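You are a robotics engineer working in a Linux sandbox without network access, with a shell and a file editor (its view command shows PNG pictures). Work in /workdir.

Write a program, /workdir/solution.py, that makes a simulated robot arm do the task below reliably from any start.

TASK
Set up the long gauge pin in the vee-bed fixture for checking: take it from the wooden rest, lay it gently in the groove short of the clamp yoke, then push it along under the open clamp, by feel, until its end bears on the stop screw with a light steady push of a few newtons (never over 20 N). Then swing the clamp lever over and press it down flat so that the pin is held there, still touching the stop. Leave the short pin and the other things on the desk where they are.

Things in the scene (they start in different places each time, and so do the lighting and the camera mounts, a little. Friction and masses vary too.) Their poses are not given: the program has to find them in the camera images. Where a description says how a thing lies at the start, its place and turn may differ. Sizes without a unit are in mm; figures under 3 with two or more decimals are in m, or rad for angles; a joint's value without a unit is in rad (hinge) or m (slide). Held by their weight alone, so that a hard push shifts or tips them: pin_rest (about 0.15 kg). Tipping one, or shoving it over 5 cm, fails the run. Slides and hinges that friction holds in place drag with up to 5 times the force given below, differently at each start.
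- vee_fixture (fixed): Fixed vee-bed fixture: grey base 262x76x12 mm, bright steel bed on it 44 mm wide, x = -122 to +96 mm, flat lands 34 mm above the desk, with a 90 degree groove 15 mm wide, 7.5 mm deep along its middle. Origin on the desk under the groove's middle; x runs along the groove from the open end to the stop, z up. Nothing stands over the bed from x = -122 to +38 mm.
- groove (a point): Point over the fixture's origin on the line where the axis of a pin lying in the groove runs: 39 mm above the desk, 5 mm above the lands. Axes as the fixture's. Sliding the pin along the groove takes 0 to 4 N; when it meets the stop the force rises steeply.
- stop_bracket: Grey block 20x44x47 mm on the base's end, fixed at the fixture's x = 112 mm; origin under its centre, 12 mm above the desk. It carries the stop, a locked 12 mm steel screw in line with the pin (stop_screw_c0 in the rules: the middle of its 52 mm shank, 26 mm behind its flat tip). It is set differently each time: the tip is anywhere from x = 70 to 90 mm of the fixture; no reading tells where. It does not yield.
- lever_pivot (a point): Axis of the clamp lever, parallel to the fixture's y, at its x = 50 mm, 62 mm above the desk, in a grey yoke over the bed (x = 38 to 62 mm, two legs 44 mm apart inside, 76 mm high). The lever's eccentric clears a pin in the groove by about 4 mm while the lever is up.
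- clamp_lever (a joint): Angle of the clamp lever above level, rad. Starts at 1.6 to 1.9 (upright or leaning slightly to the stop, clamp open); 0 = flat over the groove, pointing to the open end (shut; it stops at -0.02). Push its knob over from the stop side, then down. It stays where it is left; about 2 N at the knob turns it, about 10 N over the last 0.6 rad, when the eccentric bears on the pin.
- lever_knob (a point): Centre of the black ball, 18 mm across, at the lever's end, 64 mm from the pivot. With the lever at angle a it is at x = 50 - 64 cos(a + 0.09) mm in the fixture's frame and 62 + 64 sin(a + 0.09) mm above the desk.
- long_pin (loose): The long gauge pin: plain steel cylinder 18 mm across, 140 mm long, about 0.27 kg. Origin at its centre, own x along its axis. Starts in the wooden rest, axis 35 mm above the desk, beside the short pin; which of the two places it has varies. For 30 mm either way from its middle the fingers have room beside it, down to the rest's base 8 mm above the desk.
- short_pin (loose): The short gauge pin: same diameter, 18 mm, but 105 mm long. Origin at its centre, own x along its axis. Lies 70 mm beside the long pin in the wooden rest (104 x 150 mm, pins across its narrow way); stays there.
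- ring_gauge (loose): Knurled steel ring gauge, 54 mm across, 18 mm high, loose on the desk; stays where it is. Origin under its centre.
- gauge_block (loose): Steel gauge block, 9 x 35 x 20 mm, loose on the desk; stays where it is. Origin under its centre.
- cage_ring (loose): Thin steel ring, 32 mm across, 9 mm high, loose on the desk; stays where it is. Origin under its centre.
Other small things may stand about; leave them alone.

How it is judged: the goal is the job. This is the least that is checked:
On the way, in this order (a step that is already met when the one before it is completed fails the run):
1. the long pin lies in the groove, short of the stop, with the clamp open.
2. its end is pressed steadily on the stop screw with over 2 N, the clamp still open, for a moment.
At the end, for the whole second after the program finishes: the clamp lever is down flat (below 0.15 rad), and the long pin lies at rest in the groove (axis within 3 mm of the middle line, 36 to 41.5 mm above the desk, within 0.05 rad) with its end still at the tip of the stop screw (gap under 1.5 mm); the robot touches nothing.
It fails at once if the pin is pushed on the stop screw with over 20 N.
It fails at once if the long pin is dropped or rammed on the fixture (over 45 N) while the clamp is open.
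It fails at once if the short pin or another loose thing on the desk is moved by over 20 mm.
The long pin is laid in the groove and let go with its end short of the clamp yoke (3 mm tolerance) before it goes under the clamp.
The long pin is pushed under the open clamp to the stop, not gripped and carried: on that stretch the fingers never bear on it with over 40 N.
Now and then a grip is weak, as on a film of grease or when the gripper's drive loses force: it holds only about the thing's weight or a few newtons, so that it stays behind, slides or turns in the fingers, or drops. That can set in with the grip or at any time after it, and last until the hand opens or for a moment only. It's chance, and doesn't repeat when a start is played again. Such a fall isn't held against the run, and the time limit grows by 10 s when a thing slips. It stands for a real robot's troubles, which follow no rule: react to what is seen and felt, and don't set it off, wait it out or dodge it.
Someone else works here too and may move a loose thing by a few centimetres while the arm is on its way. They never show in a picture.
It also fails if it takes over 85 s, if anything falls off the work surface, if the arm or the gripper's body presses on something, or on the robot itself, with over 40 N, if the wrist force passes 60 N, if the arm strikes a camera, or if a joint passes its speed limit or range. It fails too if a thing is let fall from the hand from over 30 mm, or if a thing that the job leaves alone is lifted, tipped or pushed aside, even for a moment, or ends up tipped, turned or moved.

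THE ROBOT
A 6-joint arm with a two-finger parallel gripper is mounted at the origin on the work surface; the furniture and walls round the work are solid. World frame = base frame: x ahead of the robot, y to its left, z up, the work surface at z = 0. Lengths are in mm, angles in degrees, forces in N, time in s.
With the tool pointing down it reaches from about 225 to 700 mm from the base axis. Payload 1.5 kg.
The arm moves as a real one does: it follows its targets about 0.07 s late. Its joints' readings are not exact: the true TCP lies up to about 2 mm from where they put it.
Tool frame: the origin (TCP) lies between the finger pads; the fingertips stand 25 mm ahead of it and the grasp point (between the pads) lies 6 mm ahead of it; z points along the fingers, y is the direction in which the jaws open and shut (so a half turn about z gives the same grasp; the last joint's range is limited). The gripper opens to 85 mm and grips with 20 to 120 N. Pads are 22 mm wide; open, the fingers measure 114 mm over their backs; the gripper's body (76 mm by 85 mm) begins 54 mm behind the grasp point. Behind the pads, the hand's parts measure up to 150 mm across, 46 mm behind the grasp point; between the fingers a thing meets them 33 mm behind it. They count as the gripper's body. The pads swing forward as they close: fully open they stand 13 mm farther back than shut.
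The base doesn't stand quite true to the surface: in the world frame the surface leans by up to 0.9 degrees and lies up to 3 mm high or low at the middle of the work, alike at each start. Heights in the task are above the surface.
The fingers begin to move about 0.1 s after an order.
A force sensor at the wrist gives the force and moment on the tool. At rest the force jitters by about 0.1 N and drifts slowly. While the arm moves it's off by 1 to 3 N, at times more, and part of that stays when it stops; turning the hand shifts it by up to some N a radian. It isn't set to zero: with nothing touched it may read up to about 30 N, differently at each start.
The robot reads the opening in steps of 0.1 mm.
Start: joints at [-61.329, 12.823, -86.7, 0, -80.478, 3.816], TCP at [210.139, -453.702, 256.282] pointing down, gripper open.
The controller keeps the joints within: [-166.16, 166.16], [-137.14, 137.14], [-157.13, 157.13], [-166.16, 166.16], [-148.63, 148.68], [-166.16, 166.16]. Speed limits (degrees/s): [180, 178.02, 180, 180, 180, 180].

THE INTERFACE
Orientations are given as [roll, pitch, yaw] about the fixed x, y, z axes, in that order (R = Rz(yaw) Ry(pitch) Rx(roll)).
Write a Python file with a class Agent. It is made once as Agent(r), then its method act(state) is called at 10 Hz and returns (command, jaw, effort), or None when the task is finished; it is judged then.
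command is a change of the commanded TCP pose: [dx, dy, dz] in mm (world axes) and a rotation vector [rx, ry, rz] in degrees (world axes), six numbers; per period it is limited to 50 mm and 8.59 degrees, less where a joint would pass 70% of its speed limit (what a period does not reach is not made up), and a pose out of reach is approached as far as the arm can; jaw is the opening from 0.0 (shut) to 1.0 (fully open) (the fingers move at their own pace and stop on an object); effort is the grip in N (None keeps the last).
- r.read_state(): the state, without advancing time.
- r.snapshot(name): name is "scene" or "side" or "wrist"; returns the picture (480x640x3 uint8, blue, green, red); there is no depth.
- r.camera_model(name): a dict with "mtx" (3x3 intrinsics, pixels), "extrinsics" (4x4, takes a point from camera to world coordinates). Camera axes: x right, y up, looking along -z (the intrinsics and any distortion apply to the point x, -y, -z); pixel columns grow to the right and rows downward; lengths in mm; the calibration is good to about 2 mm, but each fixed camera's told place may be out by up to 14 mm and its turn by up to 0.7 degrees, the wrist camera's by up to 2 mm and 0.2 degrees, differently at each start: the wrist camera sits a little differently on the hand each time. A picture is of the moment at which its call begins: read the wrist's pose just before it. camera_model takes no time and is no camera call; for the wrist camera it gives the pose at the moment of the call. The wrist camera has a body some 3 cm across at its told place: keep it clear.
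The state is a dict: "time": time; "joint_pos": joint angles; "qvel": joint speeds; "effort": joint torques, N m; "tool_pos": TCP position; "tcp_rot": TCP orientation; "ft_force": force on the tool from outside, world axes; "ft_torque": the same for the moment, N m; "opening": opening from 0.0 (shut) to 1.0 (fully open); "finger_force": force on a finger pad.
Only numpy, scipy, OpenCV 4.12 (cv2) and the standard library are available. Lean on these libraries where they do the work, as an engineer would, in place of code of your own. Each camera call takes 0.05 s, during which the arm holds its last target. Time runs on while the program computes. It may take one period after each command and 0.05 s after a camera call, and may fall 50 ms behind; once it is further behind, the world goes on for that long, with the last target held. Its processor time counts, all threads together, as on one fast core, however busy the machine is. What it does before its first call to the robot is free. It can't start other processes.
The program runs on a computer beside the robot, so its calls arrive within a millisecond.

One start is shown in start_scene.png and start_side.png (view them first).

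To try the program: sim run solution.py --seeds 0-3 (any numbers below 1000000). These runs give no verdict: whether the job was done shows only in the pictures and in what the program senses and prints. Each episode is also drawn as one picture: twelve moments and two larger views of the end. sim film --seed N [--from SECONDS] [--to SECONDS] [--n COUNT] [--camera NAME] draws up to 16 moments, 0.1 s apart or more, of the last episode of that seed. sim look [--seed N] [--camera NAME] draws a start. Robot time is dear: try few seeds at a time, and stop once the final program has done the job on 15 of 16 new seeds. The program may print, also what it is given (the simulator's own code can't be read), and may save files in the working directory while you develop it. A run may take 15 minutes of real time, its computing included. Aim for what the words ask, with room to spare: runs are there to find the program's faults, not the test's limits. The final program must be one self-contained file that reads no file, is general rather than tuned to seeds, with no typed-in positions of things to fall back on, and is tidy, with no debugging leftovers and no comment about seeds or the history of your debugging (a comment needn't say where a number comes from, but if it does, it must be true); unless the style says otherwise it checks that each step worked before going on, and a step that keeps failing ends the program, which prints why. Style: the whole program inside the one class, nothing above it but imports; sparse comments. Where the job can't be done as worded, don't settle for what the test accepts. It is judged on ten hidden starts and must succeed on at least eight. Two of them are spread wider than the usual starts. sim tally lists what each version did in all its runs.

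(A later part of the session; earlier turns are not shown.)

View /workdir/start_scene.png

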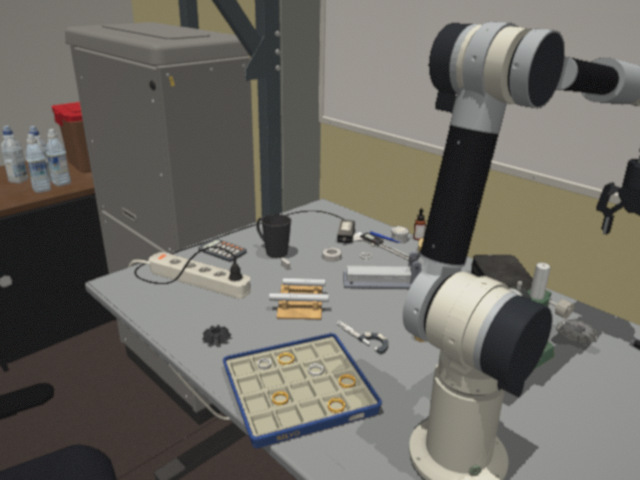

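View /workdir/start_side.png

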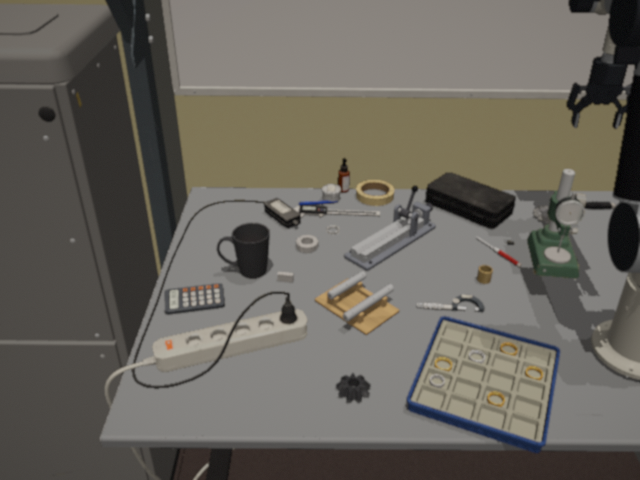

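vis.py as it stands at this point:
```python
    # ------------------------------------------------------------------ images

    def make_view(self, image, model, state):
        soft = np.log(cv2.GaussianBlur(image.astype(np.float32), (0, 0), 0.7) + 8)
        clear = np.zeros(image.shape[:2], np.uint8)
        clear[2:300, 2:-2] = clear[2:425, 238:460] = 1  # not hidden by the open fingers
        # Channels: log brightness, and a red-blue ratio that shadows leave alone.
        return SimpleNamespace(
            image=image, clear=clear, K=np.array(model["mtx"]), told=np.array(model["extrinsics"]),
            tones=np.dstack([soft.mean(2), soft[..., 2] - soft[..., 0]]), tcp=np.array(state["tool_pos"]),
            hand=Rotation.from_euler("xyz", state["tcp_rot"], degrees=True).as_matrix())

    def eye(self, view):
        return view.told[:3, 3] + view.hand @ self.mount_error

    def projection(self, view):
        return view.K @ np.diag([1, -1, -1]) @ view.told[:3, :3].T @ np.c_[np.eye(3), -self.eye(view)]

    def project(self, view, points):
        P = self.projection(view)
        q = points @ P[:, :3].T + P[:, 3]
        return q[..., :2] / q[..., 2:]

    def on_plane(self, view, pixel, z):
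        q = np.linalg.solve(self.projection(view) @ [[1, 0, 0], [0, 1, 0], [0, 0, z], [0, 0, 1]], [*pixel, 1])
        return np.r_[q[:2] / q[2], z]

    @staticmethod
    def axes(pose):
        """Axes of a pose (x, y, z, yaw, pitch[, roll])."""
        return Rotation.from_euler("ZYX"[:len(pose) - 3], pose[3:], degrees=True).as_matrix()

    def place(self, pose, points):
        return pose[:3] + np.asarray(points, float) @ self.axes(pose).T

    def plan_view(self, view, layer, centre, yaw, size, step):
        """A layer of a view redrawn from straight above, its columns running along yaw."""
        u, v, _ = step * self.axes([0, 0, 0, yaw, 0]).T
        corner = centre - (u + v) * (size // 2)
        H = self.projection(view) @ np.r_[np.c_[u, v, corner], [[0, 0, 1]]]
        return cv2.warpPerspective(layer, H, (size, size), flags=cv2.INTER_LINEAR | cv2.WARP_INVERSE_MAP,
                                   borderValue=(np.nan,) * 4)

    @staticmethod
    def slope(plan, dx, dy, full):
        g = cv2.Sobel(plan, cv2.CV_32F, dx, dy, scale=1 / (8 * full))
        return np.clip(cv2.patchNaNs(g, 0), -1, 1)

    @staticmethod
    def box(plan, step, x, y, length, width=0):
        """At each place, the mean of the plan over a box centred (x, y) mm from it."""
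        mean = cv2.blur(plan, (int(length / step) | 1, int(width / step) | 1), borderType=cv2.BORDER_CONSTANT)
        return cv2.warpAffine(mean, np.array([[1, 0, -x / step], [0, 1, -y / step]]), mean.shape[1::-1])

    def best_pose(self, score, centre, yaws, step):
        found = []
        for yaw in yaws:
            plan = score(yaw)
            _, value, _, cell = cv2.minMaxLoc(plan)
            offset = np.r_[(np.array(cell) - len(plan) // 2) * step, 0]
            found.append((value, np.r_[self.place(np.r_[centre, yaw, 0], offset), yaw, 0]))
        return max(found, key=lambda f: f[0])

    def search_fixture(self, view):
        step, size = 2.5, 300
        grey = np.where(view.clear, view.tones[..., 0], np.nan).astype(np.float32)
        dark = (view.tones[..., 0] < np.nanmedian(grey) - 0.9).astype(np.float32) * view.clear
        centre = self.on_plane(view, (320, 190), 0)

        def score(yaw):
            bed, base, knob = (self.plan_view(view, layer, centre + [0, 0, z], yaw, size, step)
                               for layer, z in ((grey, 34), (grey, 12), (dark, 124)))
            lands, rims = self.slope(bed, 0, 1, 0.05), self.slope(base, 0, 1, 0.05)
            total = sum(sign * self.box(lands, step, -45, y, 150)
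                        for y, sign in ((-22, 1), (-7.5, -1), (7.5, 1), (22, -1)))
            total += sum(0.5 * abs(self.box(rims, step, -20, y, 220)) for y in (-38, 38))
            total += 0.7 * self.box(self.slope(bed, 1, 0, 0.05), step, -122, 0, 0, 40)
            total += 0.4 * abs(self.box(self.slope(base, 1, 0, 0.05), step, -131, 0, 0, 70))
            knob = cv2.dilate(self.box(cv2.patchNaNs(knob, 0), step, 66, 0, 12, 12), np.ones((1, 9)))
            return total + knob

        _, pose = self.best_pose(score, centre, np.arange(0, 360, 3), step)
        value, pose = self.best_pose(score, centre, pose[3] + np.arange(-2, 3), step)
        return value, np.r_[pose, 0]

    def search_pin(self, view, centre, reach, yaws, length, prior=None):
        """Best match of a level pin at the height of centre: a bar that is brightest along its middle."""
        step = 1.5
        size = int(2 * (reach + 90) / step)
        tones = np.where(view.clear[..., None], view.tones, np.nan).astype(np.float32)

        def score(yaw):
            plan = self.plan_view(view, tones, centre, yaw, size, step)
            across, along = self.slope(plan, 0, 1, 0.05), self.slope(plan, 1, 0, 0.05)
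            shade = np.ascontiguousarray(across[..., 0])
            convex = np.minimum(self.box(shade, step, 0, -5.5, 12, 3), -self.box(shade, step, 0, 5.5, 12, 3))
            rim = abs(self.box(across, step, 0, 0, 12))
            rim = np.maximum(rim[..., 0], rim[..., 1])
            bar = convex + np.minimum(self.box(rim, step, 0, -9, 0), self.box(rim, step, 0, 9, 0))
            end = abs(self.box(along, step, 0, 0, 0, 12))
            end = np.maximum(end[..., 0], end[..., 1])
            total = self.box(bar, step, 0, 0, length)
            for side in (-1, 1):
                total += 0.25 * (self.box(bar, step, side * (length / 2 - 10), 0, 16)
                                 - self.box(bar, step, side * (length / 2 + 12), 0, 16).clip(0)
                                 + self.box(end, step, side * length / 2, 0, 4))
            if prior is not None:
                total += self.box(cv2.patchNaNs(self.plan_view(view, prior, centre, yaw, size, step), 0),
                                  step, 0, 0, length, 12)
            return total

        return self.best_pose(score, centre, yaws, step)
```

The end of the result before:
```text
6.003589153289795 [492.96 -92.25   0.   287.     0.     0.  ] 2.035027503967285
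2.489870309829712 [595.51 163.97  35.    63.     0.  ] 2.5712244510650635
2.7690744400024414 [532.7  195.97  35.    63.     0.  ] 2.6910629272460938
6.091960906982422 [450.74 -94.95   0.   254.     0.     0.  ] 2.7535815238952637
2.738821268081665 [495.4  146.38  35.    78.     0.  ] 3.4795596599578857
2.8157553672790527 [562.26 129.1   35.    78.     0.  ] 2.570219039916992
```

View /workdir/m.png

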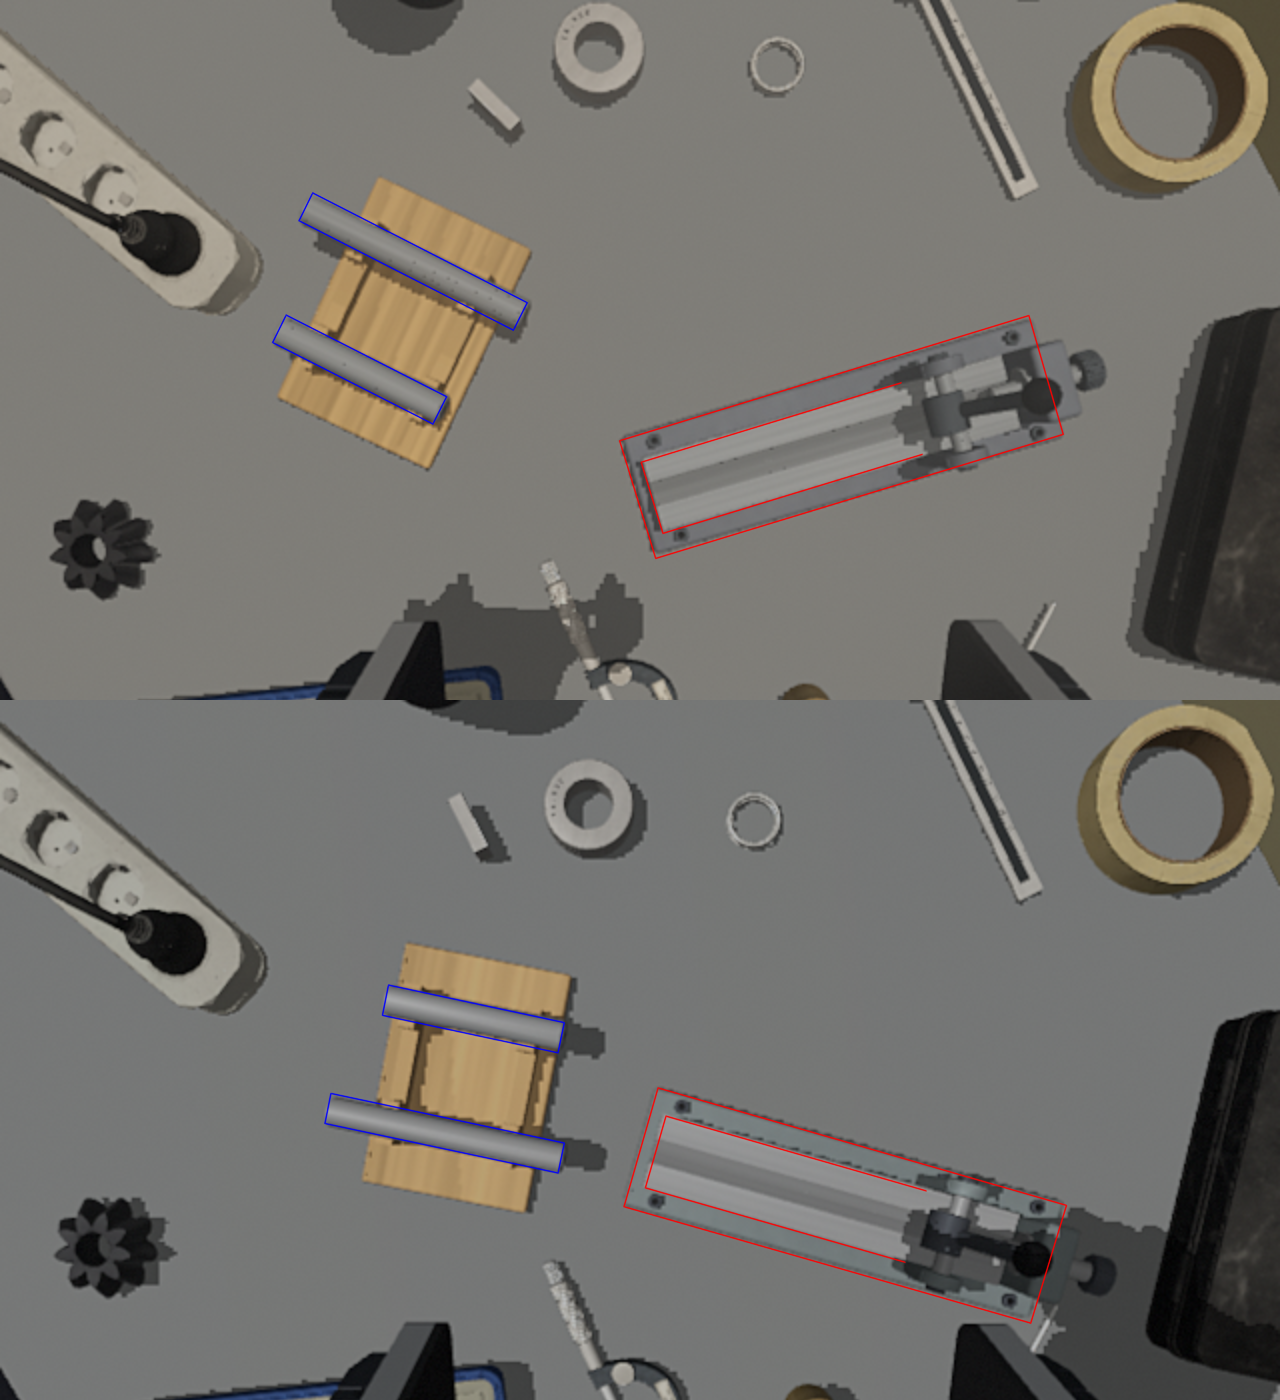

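```bash
cd /workdir; cat > solution.py <<'E'
from types import SimpleNamespace

import cv2
import numpy as np
from scipy.optimize import least_squares
from scipy.spatial.transform import Rotation


class Agent:
    """Lays the long pin in the vee bed, pushes it to the stop and shuts the clamp.

    Poses are (x, y, z, yaw, pitch[, roll]) in mm and degrees; a hand at pitch 0 points straight down.
    The steps are generators that yield one command per control period.
    """

    DT = 0.1
    JAW = 85.0
    TIP = 25.0  # fingertips ahead of the TCP, jaws nearly shut
    PAD = 11.0  # half the width of a pad
    LONG, SHORT, RADIUS = 140.0, 105.0, 9.0
    REST_Z, GROOVE_Z = 35.0, 39.2
    BITE = 4.0  # fingertips below the pin's axis; the lands are 5 mm below it
    LAY_X = -48.0
    LOOK_Z = 175.0  # the hand clears the upright lever at this height
    SURVEYS = ((380, 20, 450, 0, -15), (380, 170, 450, 20, -15), (380, -130, 450, -20, -15))
    FIXTURE_MATCH, PIN_MATCH = 3.5, 1.3

    def __init__(self, r):
        cv2.setNumThreads(1)
        self.r = r
        self.state = self.pose = self.fixture = None
        self.jaw, self.effort = self.JAW, 50.0
        self.zero = np.zeros(3)
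        self.mount_error = np.zeros(3)
        self.surveys = []
        self.steps = self.job()

    def act(self, state):
        self.state = state
        try:
            return next(self.steps, None)
        except RuntimeError as error:
            print(f"Giving up at {state['time']:.1f} s: {error}")
            return None

    # ------------------------------------------------------------------ the job

    def job(self):
        self.pose = self.measured_pose()
        pin = yield from self.survey()
        yield from self.locate_fixture()
        pin = yield from self.load(pin)
        yield from self.push_to_stop(pin)
        yield from self.clamp()
        print(f"Done at {self.state['time']:.1f} s: the pin is clamped against the stop.")

    def survey(self):
        yield from self.move(self.pose + [0, 0, 130, 0, 0], 300)
        pin = None
        for pose in self.SURVEYS:
            yield from self.move(pose, 300)
            view = yield from self.picture()
            self.surveys.append(view)
            if self.fixture is None:
                match, fixture = self.search_fixture(view)
                self.fixture = fixture if match > self.FIXTURE_MATCH else None
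            if pin is None:
                pin = self.search_rest(view)
            if pin is not None and self.fixture is not None:
                return pin
        raise RuntimeError("the fixture or the long pin in its rest is not in sight")

    def locate_fixture(self):
        for _ in range(2):
            views = yield from self.stereo(self.fixture, self.place(self.fixture, [-55, 0, 34]))
            self.calibrate_mount(self.surveys + views)
            self.fixture, support = self.fit(views, self.fixture, self.fixture_edges, (10, 6, 3, 2),
                                             [20, 20, 10, 10, 1, 1])
            if support > 0.5:
                return
        raise RuntimeError("the fixture's edges do not match its drawing")

    def load(self, guess):
        """Get the pin into the groove from wherever it lies, and return its pose there."""
        for _ in range(8):
            pin = yield from self.locate_pin(guess)
            if pin is None:
                pin = yield from self.find_lost_pin()
            if self.in_groove(pin):
                return pin
            guess = pin
            if (yield from self.pick(pin)):
                guess = yield from self.carry_and_lay()
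        raise RuntimeError("the pin could not be laid in the groove")

    def locate_pin(self, guess):
        views = yield from self.stereo(guess, guess[:3])
        pin, spread = guess, 45
        for _ in range(3):
            found = [self.search_pin_near(view, pin, 65, spread) for view in views]
            if min(match for match, _ in found) < self.PIN_MATCH:
                return None
            ends = [self.project(view, self.place(pose, [[-70, 0, 0], [70, 0, 0]]))
                    for view, (_, pose) in zip(views, found)]
            points = cv2.triangulatePoints(*map(self.projection, views), ends[0].T, ends[1].T)
            centre = (points[:3] / points[3]).mean(1)
            change, spread = centre[2] - pin[2], 5
            pin = np.r_[centre, np.mean([pose[3] for _, pose in found]), 0]
            if not 0 < self.in_fixture(centre)[2] < 90:
                return None
            if abs(change) < 6:
                break
        pin, support = self.fit(views, pin, self.pin_edges, (7, 4, 2.5), [10, 10, 10, 5, 5])
        return pin if support > 0.5 else None

    def find_lost_pin(self):
        """Look for a bar where the desk has changed since the survey, or in the rest."""
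        for index, pose in enumerate(self.SURVEYS):
            yield from self.move(pose, 300)
            view = yield from self.picture()
            changed = None
            if index < len(self.surveys):
                difference = abs(view.tones - self.surveys[index].tones).max(2)
                changed = (cv2.medianBlur(difference, 3) > 0.05).astype(np.float32)
            guess = self.search_rest(view)
            if guess is None:
                centre = self.on_plane(view, (320, 190), 20)
                _, guess = self.search_pin(view, centre, 330, np.arange(0, 180, 4), self.LONG, changed, 2.0)
            pin = yield from self.locate_pin(guess)
            if pin is not None:
                return pin
        raise RuntimeError("the long pin is lost")

    def in_groove(self, pin):
        ends = self.in_fixture(self.place(pin, [[-70, 0, 0], [70, 0, 0]]))
        return (abs(ends[:, 1]).max() < 3 and abs(ends[:, 2] - self.GROOVE_Z).max() < 4
                and -150 < ends[:, 0].min() and ends[:, 0].max() < 41)

    def pick(self, pin):
        grasp = self.hand_on(pin, [0, 0, self.TIP - self.BITE])
        yield from self.move(grasp + [0, 0, 45, 0, 0])
        view = yield from self.picture()
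        seen, support = self.fit([view], pin, self.pin_edges, (6, 3), [5, 5, 0.05, 3, 0.05])
        if support < 0.5 or np.linalg.norm(seen[:3] - pin[:3]) > 4:
            print("The pin has moved: looking again.")
            return False
        grasp = self.hand_on(seen, [0, 0, self.TIP - self.BITE])
        self.jaw = 42.0
        yield from self.wait(2)
        self.tare()
        clear = yield from self.move(grasp, 35, lambda: self.force()[2] > 6)
        if clear:
            view = yield from self.picture()
            self.jaw = 0.0
            yield from self.wait_for_jaws()
        if clear and self.holding():
            return True
        print("No clean grasp: looking again.")
        yield from self.let_go()
        return False

    def carry_and_lay(self):
        """Returns where the pin should be now, whether it was laid or slipped out on the way."""
        target = self.hand_on(self.fixture, [self.LAY_X, 0, self.GROOVE_Z + self.TIP - self.BITE])
        z = max(target[2], self.pose[2]) + 24
        if self.passes_yoke(target):
            z = self.LOOK_Z + 10
        for pose, speed in ((self.at_height(self.pose, z), 60), (self.at_height(target, z), 160),
                            (target + [0, 0, 7, 0, 0], 60)):
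            if not (yield from self.move(pose, speed, lambda: not self.holding())):
                print("The pin slipped out of the fingers.")
                break
        else:
            yield from self.settle()
            yield from self.lower(target)
        guess = np.r_[self.pose[:2], self.place(self.fixture, [0, 0, self.GROOVE_Z])[2], self.pose[3], 0]
        yield from self.let_go()
        return guess

    def passes_yoke(self, target):
        outline = [[x, 0, 0] for x in (-75, -35, 0, 35, 75)] + [[0, -40, 0], [0, 40, 0]]
        points = self.in_fixture(np.vstack([self.place(pose, outline) for pose in np.linspace(self.pose, target, 30)]))
        return np.any((points[:, 0] > 31) & (points[:, 0] < 180) & (abs(points[:, 1]) < 60))

    def lower(self, target):
        self.tare()
        across = self.axes(self.fixture)[:, 1]
        while self.pose[2] > target[2] - 4 and self.holding():
            force = self.force()
            # A pin that has tilted in the fingers touches early and has to be pressed level.
            if force[2] > (3.5 if self.pose[2] < target[2] + 2 else 14):
                return
            side = force @ across
            shift = across * np.clip(0.1 * side, -0.3, 0.3) * (abs(side) > 0.8)
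            fall = 0.6 if self.pose[2] > target[2] + 2.5 else 0.25
            yield self.command(self.pose + np.r_[shift - [0, 0, fall], 0, 0])

    def let_go(self):
        self.jaw = 42.0
        yield from self.wait_for_jaws()
        yield from self.move(self.pose + [0, 0, 40, 0, 0], 120)

    def push_to_stop(self, pin):
        along = self.axes(self.fixture)[:, 0]

        def hand(front):
            return self.hand_on(self.fixture, [front - self.LONG - self.PAD, 0, 37 + self.TIP])

        def push():
            return -self.force() @ along

        front = self.in_fixture(pin[:3])[0] + self.LONG / 2 - 10
        self.jaw = 0.0
        yield from self.move(hand(front) + [0, 0, 30, 0, 0])
        yield from self.settle()
        self.tare()
        if not (yield from self.move(hand(front), 40, lambda: self.force()[2] > 6)):
            raise RuntimeError("no room for the fingers behind the pin")
        yield from self.settle()
        self.tare()
        front = 63.0
        if not (yield from self.move(hand(front), 20, lambda: push() > 10)):
            raise RuntimeError("the pin jams before it reaches the stop")
        sliding = []
        while len(sliding) < 10 or push() < np.median(sliding[-25:]) + 2:
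            sliding.append(push())
            front += 0.25
            if front > 97 or push() > 14:
                raise RuntimeError("the stop was not felt where it should be")
            yield self.command(hand(front))
        wanted, steady = np.median(sliding[-25:]) + 6, 0
        for _ in range(60):
            front += np.clip(0.01 * (wanted - push()), -0.2, 0.1)
            yield self.command(hand(front))
            steady = steady + 1 if abs(push() - wanted) < 2 else 0
            if steady >= 12:
                break
        else:
            raise RuntimeError("the push on the stop does not become steady")
        yield from self.move(hand(front - 8), 20)

    @staticmethod
    def knob(angle):
        return np.array([50 - 64 * np.cos(angle + 0.09), 0, 62 + 64 * np.sin(angle + 0.09)])

    def hand_at_knob(self, angle, outward):
        """The shut fingers trail the knob: their side pushes it over, then their tips press it down."""
        behind = np.array([np.sin(angle + 0.09), 0, np.cos(angle + 0.09)])
        corner = [np.interp(angle, [0, 0.6, 1.2], [3, 9, self.PAD]), 0, -np.interp(angle, [0.5, 1.5], [0, 7])]
        radial = np.array([-behind[2], 0, behind[0]])
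        return self.hand_on(self.fixture, self.knob(angle) + 9 * behind + corner + outward * radial + [0, 0, self.TIP])

    def clamp(self):
        angle, outward = 2.05, 0.0
        start = self.hand_at_knob(angle, outward)
        yield from self.move(self.at_height(self.pose, self.LOOK_Z + 5))
        yield from self.move(self.at_height(start, self.LOOK_Z + 5))
        yield from self.move(start, 80)
        yield from self.settle()
        self.tare()
        while angle > -0.06:
            force = self.force() @ self.axes(self.fixture)
            if np.linalg.norm(force) > 45:
                break
            radial = force @ [-np.cos(angle + 0.09), 0, np.sin(angle + 0.09)]
            outward = np.clip(outward + np.clip(0.03 * radial, -0.4, 0.4), -6, 6)
            angle -= np.interp(angle, [0.08, 0.25, 0.6, 0.9], [0.004, 0.018, 0.018, 0.035])
            yield self.command(self.hand_at_knob(angle, outward))
        yield from self.move(self.pose + [0, 0, 30, 0, 0], 80)
        views = yield from self.stereo(self.fixture, self.place(self.fixture, [-30, 0, 50]))

    # ------------------------------------------------------------------ motion

    def measured_pose(self):
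        _, pitch, yaw = self.state["tcp_rot"]
        if self.pose is not None:
            yaw += 360 * round((self.pose[3] - yaw) / 360)
        return np.r_[self.state["tool_pos"], yaw, pitch]

    def command(self, pose):
        turn = Rotation.from_matrix(self.axes(pose) @ self.axes(self.pose).T).as_rotvec(degrees=True)
        change, self.pose = np.r_[pose[:3] - self.pose[:3], turn], pose
        return change, self.jaw / self.JAW, self.effort

    def move(self, goal, speed=200, stop=None):
        """A smooth straight move at a mean speed; returns False if stop() cut it short."""
        start, span = self.pose, np.asarray(goal, float) - self.pose
        seconds = max(np.linalg.norm(span[:3]) / speed, abs(span[3:]).max() / 60, 0.4)
        for share in (1 - np.cos(np.linspace(0, np.pi, int(seconds / self.DT) + 2)[1:])) / 2:
            yield self.command(start + share * span)
            if stop and stop():
                yield self.command(self.measured_pose())
                return False
        return True

    def wait(self, periods):
        for _ in range(periods):
            yield self.command(self.pose)

    def settle(self):
        """Let the arm come to rest in free air, and make up what it is short of its target."""
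        yield from self.wait(3)
        goal, actual = self.pose, self.measured_pose()
        if abs(goal - actual).max() > 0.4:
            self.pose = actual
            yield from self.move(goal)
            yield from self.wait(2)

    def wait_for_jaws(self):
        yield from self.wait(3)
        for _ in range(15):
            before = self.state["opening"]
            yield from self.wait(1)
            if abs(self.state["opening"] - before) * self.JAW < 0.25:
                return

    def holding(self):
        return abs(self.state["opening"] * self.JAW - 2 * self.RADIUS) < 3

    def tare(self):
        self.zero = np.array(self.state["ft_force"])

    def force(self):
        return self.state["ft_force"] - self.zero

    @staticmethod
    def at_height(pose, z):
        return np.r_[pose[:2], z, pose[3:]]

    def hand_on(self, frame, point):
        """Hand pose at a point of a frame and in line with it, the way round that spares the last joint."""
        bearing = np.degrees(np.arctan2(frame[1], frame[0]))
        yaw = np.clip(self.pose[3], bearing - 50, bearing + 50)
        half_turns = round((yaw - frame[3]) / 180)
        return np.r_[self.place(frame, point), frame[3] + 180 * half_turns, frame[4] * (-1) ** half_turns]

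    def picture(self):
        yield from self.wait(3)
        state, model = self.r.read_state(), self.r.camera_model("wrist")
        return self.make_view(self.r.snapshot("wrist"), model, state)

    def stereo(self, frame, point):
        """Two pictures of a point, from either side of the frame's x axis."""
        self.jaw = self.JAW
        if self.pose[2] < self.LOOK_Z - 1:
            yield from self.move(self.at_height(self.pose, self.LOOK_Z))
        above = np.r_[point[:2], self.LOOK_Z, self.hand_on(np.r_[point, frame[3], 0], [0, 0, 0])[3], 0]
        poses = [np.r_[self.place(above, [-48, 10 + side, 0]), above[3:]] for side in (-45, 45)]
        views = []
        for pose in sorted(poses, key=lambda p: np.linalg.norm(p[:2] - self.pose[:2])):
            yield from self.move(pose)
            views.append((yield from self.picture()))
        return views

    # ------------------------------------------------------------------ geometry

    @staticmethod
    def axes(pose):
        return Rotation.from_euler("ZYX"[:len(pose) - 3], pose[3:], degrees=True).as_matrix()

    def place(self, pose, points):
        return pose[:3] + np.asarray(points, float) @ self.axes(pose).T

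    def in_fixture(self, points):
        return (points - self.fixture[:3]) @ self.axes(self.fixture)

    def make_view(self, image, model, state):
        soft = np.log(cv2.GaussianBlur(image.astype(np.float32), (0, 0), 0.7) + 8)
        clear = np.zeros(image.shape[:2], np.uint8)  # what the fingers do not hide
        clear[2:275, 2:-2] = 1
        if state["opening"] > 0.97:
            clear[2:300, 2:-2] = clear[2:425, 238:460] = 1
        # Tones: log brightness, and a red-blue ratio that shadows leave alone.
        return SimpleNamespace(
            image=image, clear=clear, K=np.array(model["mtx"]), told=np.array(model["extrinsics"]),
            tones=np.dstack([soft.mean(2), soft[..., 2] - soft[..., 0]]), tcp=np.array(state["tool_pos"]),
            hand=Rotation.from_euler("xyz", state["tcp_rot"], degrees=True).as_matrix())

    def eye(self, view):
        return view.told[:3, 3] + view.hand @ self.mount_error

    def projection(self, view):
        return view.K @ np.diag([1, -1, -1]) @ view.told[:3, :3].T @ np.c_[np.eye(3), -self.eye(view)]

    def project(self, view, points):
        P = self.projection(view)
        q = points @ P[:, :3].T + P[:, 3]
        return q[..., :2] / q[..., 2:]

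    def on_plane(self, view, pixel, z):
        q = np.linalg.solve(self.projection(view) @ [[1, 0, 0], [0, 1, 0], [0, 0, z], [0, 0, 1]], [*pixel, 1])
        return np.r_[q[:2] / q[2], z]

    # ------------------------------------------------------------------ coarse search

    def plan_view(self, view, layer, centre, yaw, size, step):
        """A layer of a view redrawn from straight above, with its rows along yaw."""
        u, v, _ = step * self.axes([0, 0, 0, yaw, 0]).T
        corner = centre - (u + v) * (size // 2)
        H = self.projection(view) @ np.r_[np.c_[u, v, corner], [[0, 0, 1]]]
        return cv2.warpPerspective(layer, H, (size, size), flags=cv2.INTER_LINEAR | cv2.WARP_INVERSE_MAP,
                                   borderValue=np.nan)

    @staticmethod
    def visible(view, layer):
        return np.where(view.clear, layer, np.nan).astype(np.float32)

    @staticmethod
    def slope(plan, dx, dy):
        return np.clip(cv2.patchNaNs(cv2.Sobel(plan, cv2.CV_32F, dx, dy, scale=2.5), 0), -1, 1)

    @staticmethod
    def box(plan, step, x, y, length=0, width=0):
        """At each place, the mean of the plan over a box centred (x, y) mm from it."""
        if length or width:
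            plan = cv2.blur(plan, (int(length / step) | 1, int(width / step) | 1), borderType=cv2.BORDER_CONSTANT)
        return np.roll(plan, (-round(y / step), -round(x / step)), (0, 1))

    def best_pose(self, score, centre, yaws, step):
        found = []
        for yaw in yaws:
            plan = score(yaw)
            _, match, _, cell = cv2.minMaxLoc(plan)
            offset = np.r_[(np.array(cell) - len(plan) // 2) * step, 0]
            found.append((match, np.r_[self.place(np.r_[centre, yaw, 0], offset), yaw, 0]))
        return max(found, key=lambda f: f[0])

    def search_fixture(self, view):
        step, size = 2.5, 300
        grey = self.visible(view, view.tones[..., 0])
        dark = self.visible(view, grey < np.nanmedian(grey) - 0.9)
        centre = self.on_plane(view, (320, 190), 0)

        def score(yaw):
            bed, base, knob = (self.plan_view(view, layer, centre + [0, 0, z], yaw, size, step)
                               for layer, z in ((grey, 34), (grey, 12), (dark, 124)))
            lands = self.box(self.slope(bed, 0, 1), step, -45, 0, 150)
            rims = abs(self.box(self.slope(base, 0, 1), step, -20, 0, 220))
            total = sum(sign * self.box(lands, step, 0, y) for y, sign in ((-22, 1), (-7.5, -1), (7.5, 1), (22, -1)))
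            total += 0.5 * (self.box(rims, step, 0, -38) + self.box(rims, step, 0, 38))
            total += 0.7 * self.box(self.slope(bed, 1, 0), step, -122, 0, 0, 40)
            return total + cv2.dilate(self.box(cv2.patchNaNs(knob, 0), step, 66, 0, 12, 12), np.ones((1, 9)))

        _, pose = self.best_pose(score, centre, np.arange(0, 360, 4), step)
        match, pose = self.best_pose(score, centre, pose[3] + np.arange(-3, 4), step)
        return match, np.r_[pose, 0]

    def search_pin(self, view, centre, reach, yaws, length, prior=None, step=1.5):
        """Best match of a level pin at the height of centre: a bar that is brightest along its middle."""
        size = int(2 * (reach + 90) / step)
        tones = [self.visible(view, view.tones[..., k]) for k in (0, 1)]

        def score(yaw):
            plans = [self.plan_view(view, tone, centre, yaw, size, step) for tone in tones]
            shade, hue = (self.box(self.slope(plan, 0, 1), step, 0, 0, 12) for plan in plans)
            rim = np.maximum(abs(shade), abs(hue))
            bar = np.minimum(self.box(shade, step, 0, -5.5, 0, 3), -self.box(shade, step, 0, 5.5, 0, 3))
            bar += np.minimum(self.box(rim, step, 0, -9), self.box(rim, step, 0, 9))
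            end = np.maximum(*(abs(self.box(self.slope(plan, 1, 0), step, 0, 0, 0, 12)) for plan in plans))
            end, stub = self.box(end, step, 0, 0, 4), self.box(bar, step, 0, 0, 16)
            total = self.box(bar, step, 0, 0, length)
            for side in (-1, 1):
                total += 0.25 * (self.box(stub, step, side * (length / 2 - 10), 0)
                                 - self.box(stub, step, side * (length / 2 + 12), 0).clip(0)
                                 + self.box(end, step, side * length / 2, 0))
            if prior is not None:
                plan = cv2.patchNaNs(self.plan_view(view, prior, centre, yaw, size, step), 0)
                total += self.box(plan, step, 0, 0, length, 12)
            return total

        return self.best_pose(score, centre, yaws, step)

    def search_pin_near(self, view, guess, reach, spread):
        """Like search_pin, but with no match where the bar found is the short pin."""
        match, pose = self.search_pin(view, guess[:3], reach, guess[3] + np.arange(-spread, spread + 1, 5), self.LONG)
        match, pose = self.search_pin(view, pose[:3], 10, pose[3] + np.arange(-2, 3), self.LONG)
        short, _ = self.search_pin(view, pose[:3], -10, [pose[3]], self.SHORT)
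        return (match if match > short else 0), pose

    def search_rest(self, view):
        """The long pin where it lies on the wooden rest, or None."""
        hue, saturation, _ = cv2.split(cv2.cvtColor(view.image, cv2.COLOR_BGR2HSV))
        wood = ((hue > 10) & (hue < 24) & (saturation > 85)).astype(np.uint8) * view.clear
        wood = cv2.morphologyEx(cv2.morphologyEx(wood, cv2.MORPH_OPEN, np.ones((3, 3))),
                                cv2.MORPH_CLOSE, np.ones((19, 19)))
        found = [(self.PIN_MATCH, None)]
        for contour in cv2.findContours(wood, cv2.RETR_EXTERNAL, cv2.CHAIN_APPROX_SIMPLE)[0]:
            outline = np.float32([self.on_plane(view, p, 8)[:2] for p in cv2.convexHull(contour)[:, 0]])
            centre, sides, yaw = cv2.minAreaRect(outline)
            if 80 < min(sides) < 130 and 120 < max(sides) < 190:
                guess = np.r_[centre, self.REST_Z, yaw + 90 * (sides[0] > sides[1]), 0]
                found.append(self.search_pin_near(view, guess, 30, 10))
        return max(found, key=lambda f: f[0])[1]

    # ------------------------------------------------------------------ fine fit

    def fixture_edges(self, view, pose):
        """Straight pieces (start, end) and their contrast: +1 is brighter on the right, 0 either way."""
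        pieces = [([x, y, z], [x + 19, y, z], sign) for x in range(-119, 20, 19)
                  for y, z, sign in ((-22, 34, -1), (-7.5, 34, 1), (7.5, 34, -1), (22, 34, 1))]
        pieces += [([-122, y, 34], [-122, y + 6, 34], 1) for y in (-21, -15, 9, 15)]
        return self.place(pose, [p[:2] for p in pieces]), np.array([p[2] for p in pieces])

    def pin_edges(self, view, pose):
        axis = self.axes(pose)[:, 0]
        side = np.cross(axis, pose[:3] - self.eye(view))
        side /= np.linalg.norm(side)
        top = np.cross(axis, side)
        pieces = [[x * axis + y * side, (x + 13) * axis + y * side] for x in range(-65, 65, 13) for y in (-9, 9)]
        for x in (-70, 70):
            # The outline of an end is its upper rim, or its lower rim where its face is seen.
            facing = np.sign(x * axis @ (self.eye(view) - pose[:3] - x * axis))
            pieces += [[x * axis - 8 * facing * top + y * side for y in (-4, 4)]] * 2
        return pose[:3] + np.array(pieces), np.zeros(len(pieces))

    @staticmethod
    def find_edges(view, ends, signs, reach):
        """For each piece in the picture: the nearest strong edge, its normal, and whether there is one."""
        along = ends[:, 1] - ends[:, 0]
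        normal = along[:, ::-1] * [-1, 1] / np.linalg.norm(along, axis=1, keepdims=True)
        offsets = np.arange(-reach - 1, reach + 1.1, 0.25)
        grid = (ends[:, None, None, 0] + np.linspace(0, 1, 12)[:, None, None] * along[:, None, None]
                + offsets[:, None] * normal[:, None, None])
        maps = grid.reshape(-1, len(offsets), 2).astype(np.float32)
        seen = cv2.remap(view.clear, maps, None, cv2.INTER_NEAREST).reshape(len(ends), -1).all(1)
        strips = cv2.remap(view.tones, maps, None, cv2.INTER_LINEAR).reshape(grid.shape)
        slope = np.median(strips[:, :, 4:] - strips[:, :, :-4], axis=1)
        offsets = offsets[2:-2]
        strength = np.where(signs[:, None] == 0, np.hypot(slope[..., 0], 2.5 * slope[..., 1]),
                            signs[:, None] * slope[..., 0])
        peaks = np.zeros(strength.shape, bool)
        peaks[:, 1:-1] = (strength[:, 1:-1] >= strength[:, :-2]) & (strength[:, 1:-1] > strength[:, 2:])
        merit = peaks * np.sqrt(strength.clip(0)) * np.exp(-0.5 * (offsets / reach) ** 2)
        good = seen & (merit.max(1) > 0.11)
        return ends.mean(1) + offsets[merit.argmax(1), None] * normal, normal, good, seen

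    def fit(self, views, guess, edges, reaches, doubt):
        """Fit a pose to edges in the views. Also returns the share of the visible pieces that agree."""
        pose = guess
        for reach in reaches:
            found = []
            for view in views:
                pieces, signs = edges(view, pose)
                found.append(self.find_edges(view, self.project(view, pieces), signs, reach))

            def misses(trial):
                return np.concatenate([
                    ((self.project(view, edges(view, trial)[0].mean(1)) - spot) * normal).sum(1)[good]
                    for view, (spot, normal, good, _) in zip(views, found)])

            pose = least_squares(lambda trial: np.r_[misses(trial), 0.5 * (trial - guess) / doubt], pose,
                                 loss="cauchy", f_scale=reach / 4, max_nfev=10).x
        return pose, (abs(misses(pose)) < 1.2).sum() / max(sum(f[3].sum() for f in found), 12)

    def calibrate_mount(self, views):
        """Find how far the camera is off its told place from the outline of the open finger pads."""
        view = views[-1]
        brightest = np.max([v.image for v in views], 0).astype(np.float32)
        brightest = cv2.GaussianBlur(brightest.mean(2).clip(0, 50), (0, 0), 0.7) / 25
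        pads = SimpleNamespace(**{**vars(view), "tones": np.dstack([brightest, 0 * brightest]),
                                  "clear": np.ones_like(view.clear)})
        pieces = [[[x, y, 12], [x + 3, y, 12]] for x in (-4.5, -1.5, 1.5) for y in (-42.5, 42.5)]
        pieces += [[[self.PAD, y, 10], [self.PAD, y + 1, 10]] for y in (-44, 43)]
        points = view.tcp + np.array(pieces) @ view.hand.T
        signs = np.array([1, -1] * 3 + [-1, -1])
        shift, support = self.fit([pads], np.zeros(3), lambda _, s: (points - view.hand @ s, signs), (10, 5, 3), 3)
        if support >= 0.5:
            self.mount_error = self.mount_error + shift
E
cat > t2.py <<'E'
import pickle,glob,time
exec(open('solution.py').read())
np.set_printoptions(precision=2,suppress=True)
out=[]
def draw(a,im,v,pcs,c=(0,0,255),k=2):
    for P in pcs:
        q=(a.project(v,P)*k+(k-1)/2)*16
        cv2.polylines(im,[q.astype(np.int32)],False,c,1,cv2.LINE_AA,4)
if __name__=='__main__':
  for f in glob.glob('d/a_*'):
    a=Agent(None)
    S=pickle.load(open(f,'rb'));V=[a.make_view(s[3],s[2],s[1]) for s in S[1:]];v=V[0]
    a.calibrate_mount(V);print(a.mount_error)
    t=time.time();s,p=a.search_fixture(v);print(s,p,time.time()-t)
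    t=time.time();p,s=a.fit(V[:2],p,a.fixture_edges,(10,6,3,2),[20,20,10,10,1,1]);print(p,s,time.time()-t)
    t=time.time();q=a.search_rest(v);print(q,time.time()-t)
    t=time.time();q,s=a.fit([V[0],V[2]],q,a.pin_edges,(7,4,2.5),[10,10,10,5,5]);print(q,s,time.time()-t)
    ims=[cv2.resize(w.image,None,fx=2,fy=2) for w in V[1:]]
    draw(a,ims[0],V[1],a.fixture_edges(V[1],p)[0]);draw(a,ims[1],V[2],a.pin_edges(V[2],q)[0])
    pieces = [[[x, y, 12], [x + 3, y, 12]] for x in (-4.5, -1.5, 1.5) for y in (-42.5, 42.5)]+[[[11, y, 10], [11, y + 1, 10]] for y in (-44, 43)]
    draw(a,ims[0],V[1],V[1].tcp+np.array(pieces)@V[1].hand.T,(0,255,0))
    out.append(np.hstack([i[:800,200:1100] for i in ims]))
  cv2.imwrite('m.png',np.vstack(out))
E
python3 t2.py
```

View /workdir/m.png

```text
[0.16 1.94 4.21]
5.937581539154053 [494.88 -95.27   0.   286.     0.     0.  ] 1.538482904434204
[491.81 -96.11  -3.99 286.04  -0.94  -4.49] 0.9305555555555556 0.23115205764770508
[596.04 161.99  35.    63.39   0.  ] 0.11252760887145996
[596.23 160.05  29.42  64.18   0.74] 0.875 0.465726375579834
[0.86 0.28 3.64]
6.320234298706055 [454.36 -88.02   0.   254.     0.     0.  ] 1.146299123764038
[453.1  -88.22  -6.88 254.33  -0.83  -4.23] 0.9444444444444444 0.24493145942687988
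[497.24 145.92  35.    78.83   0.  ] 0.12103629112243652
[495.13 142.85  33.67  78.37  -2.5 ] 0.8333333333333334 0.30512142181396484
```

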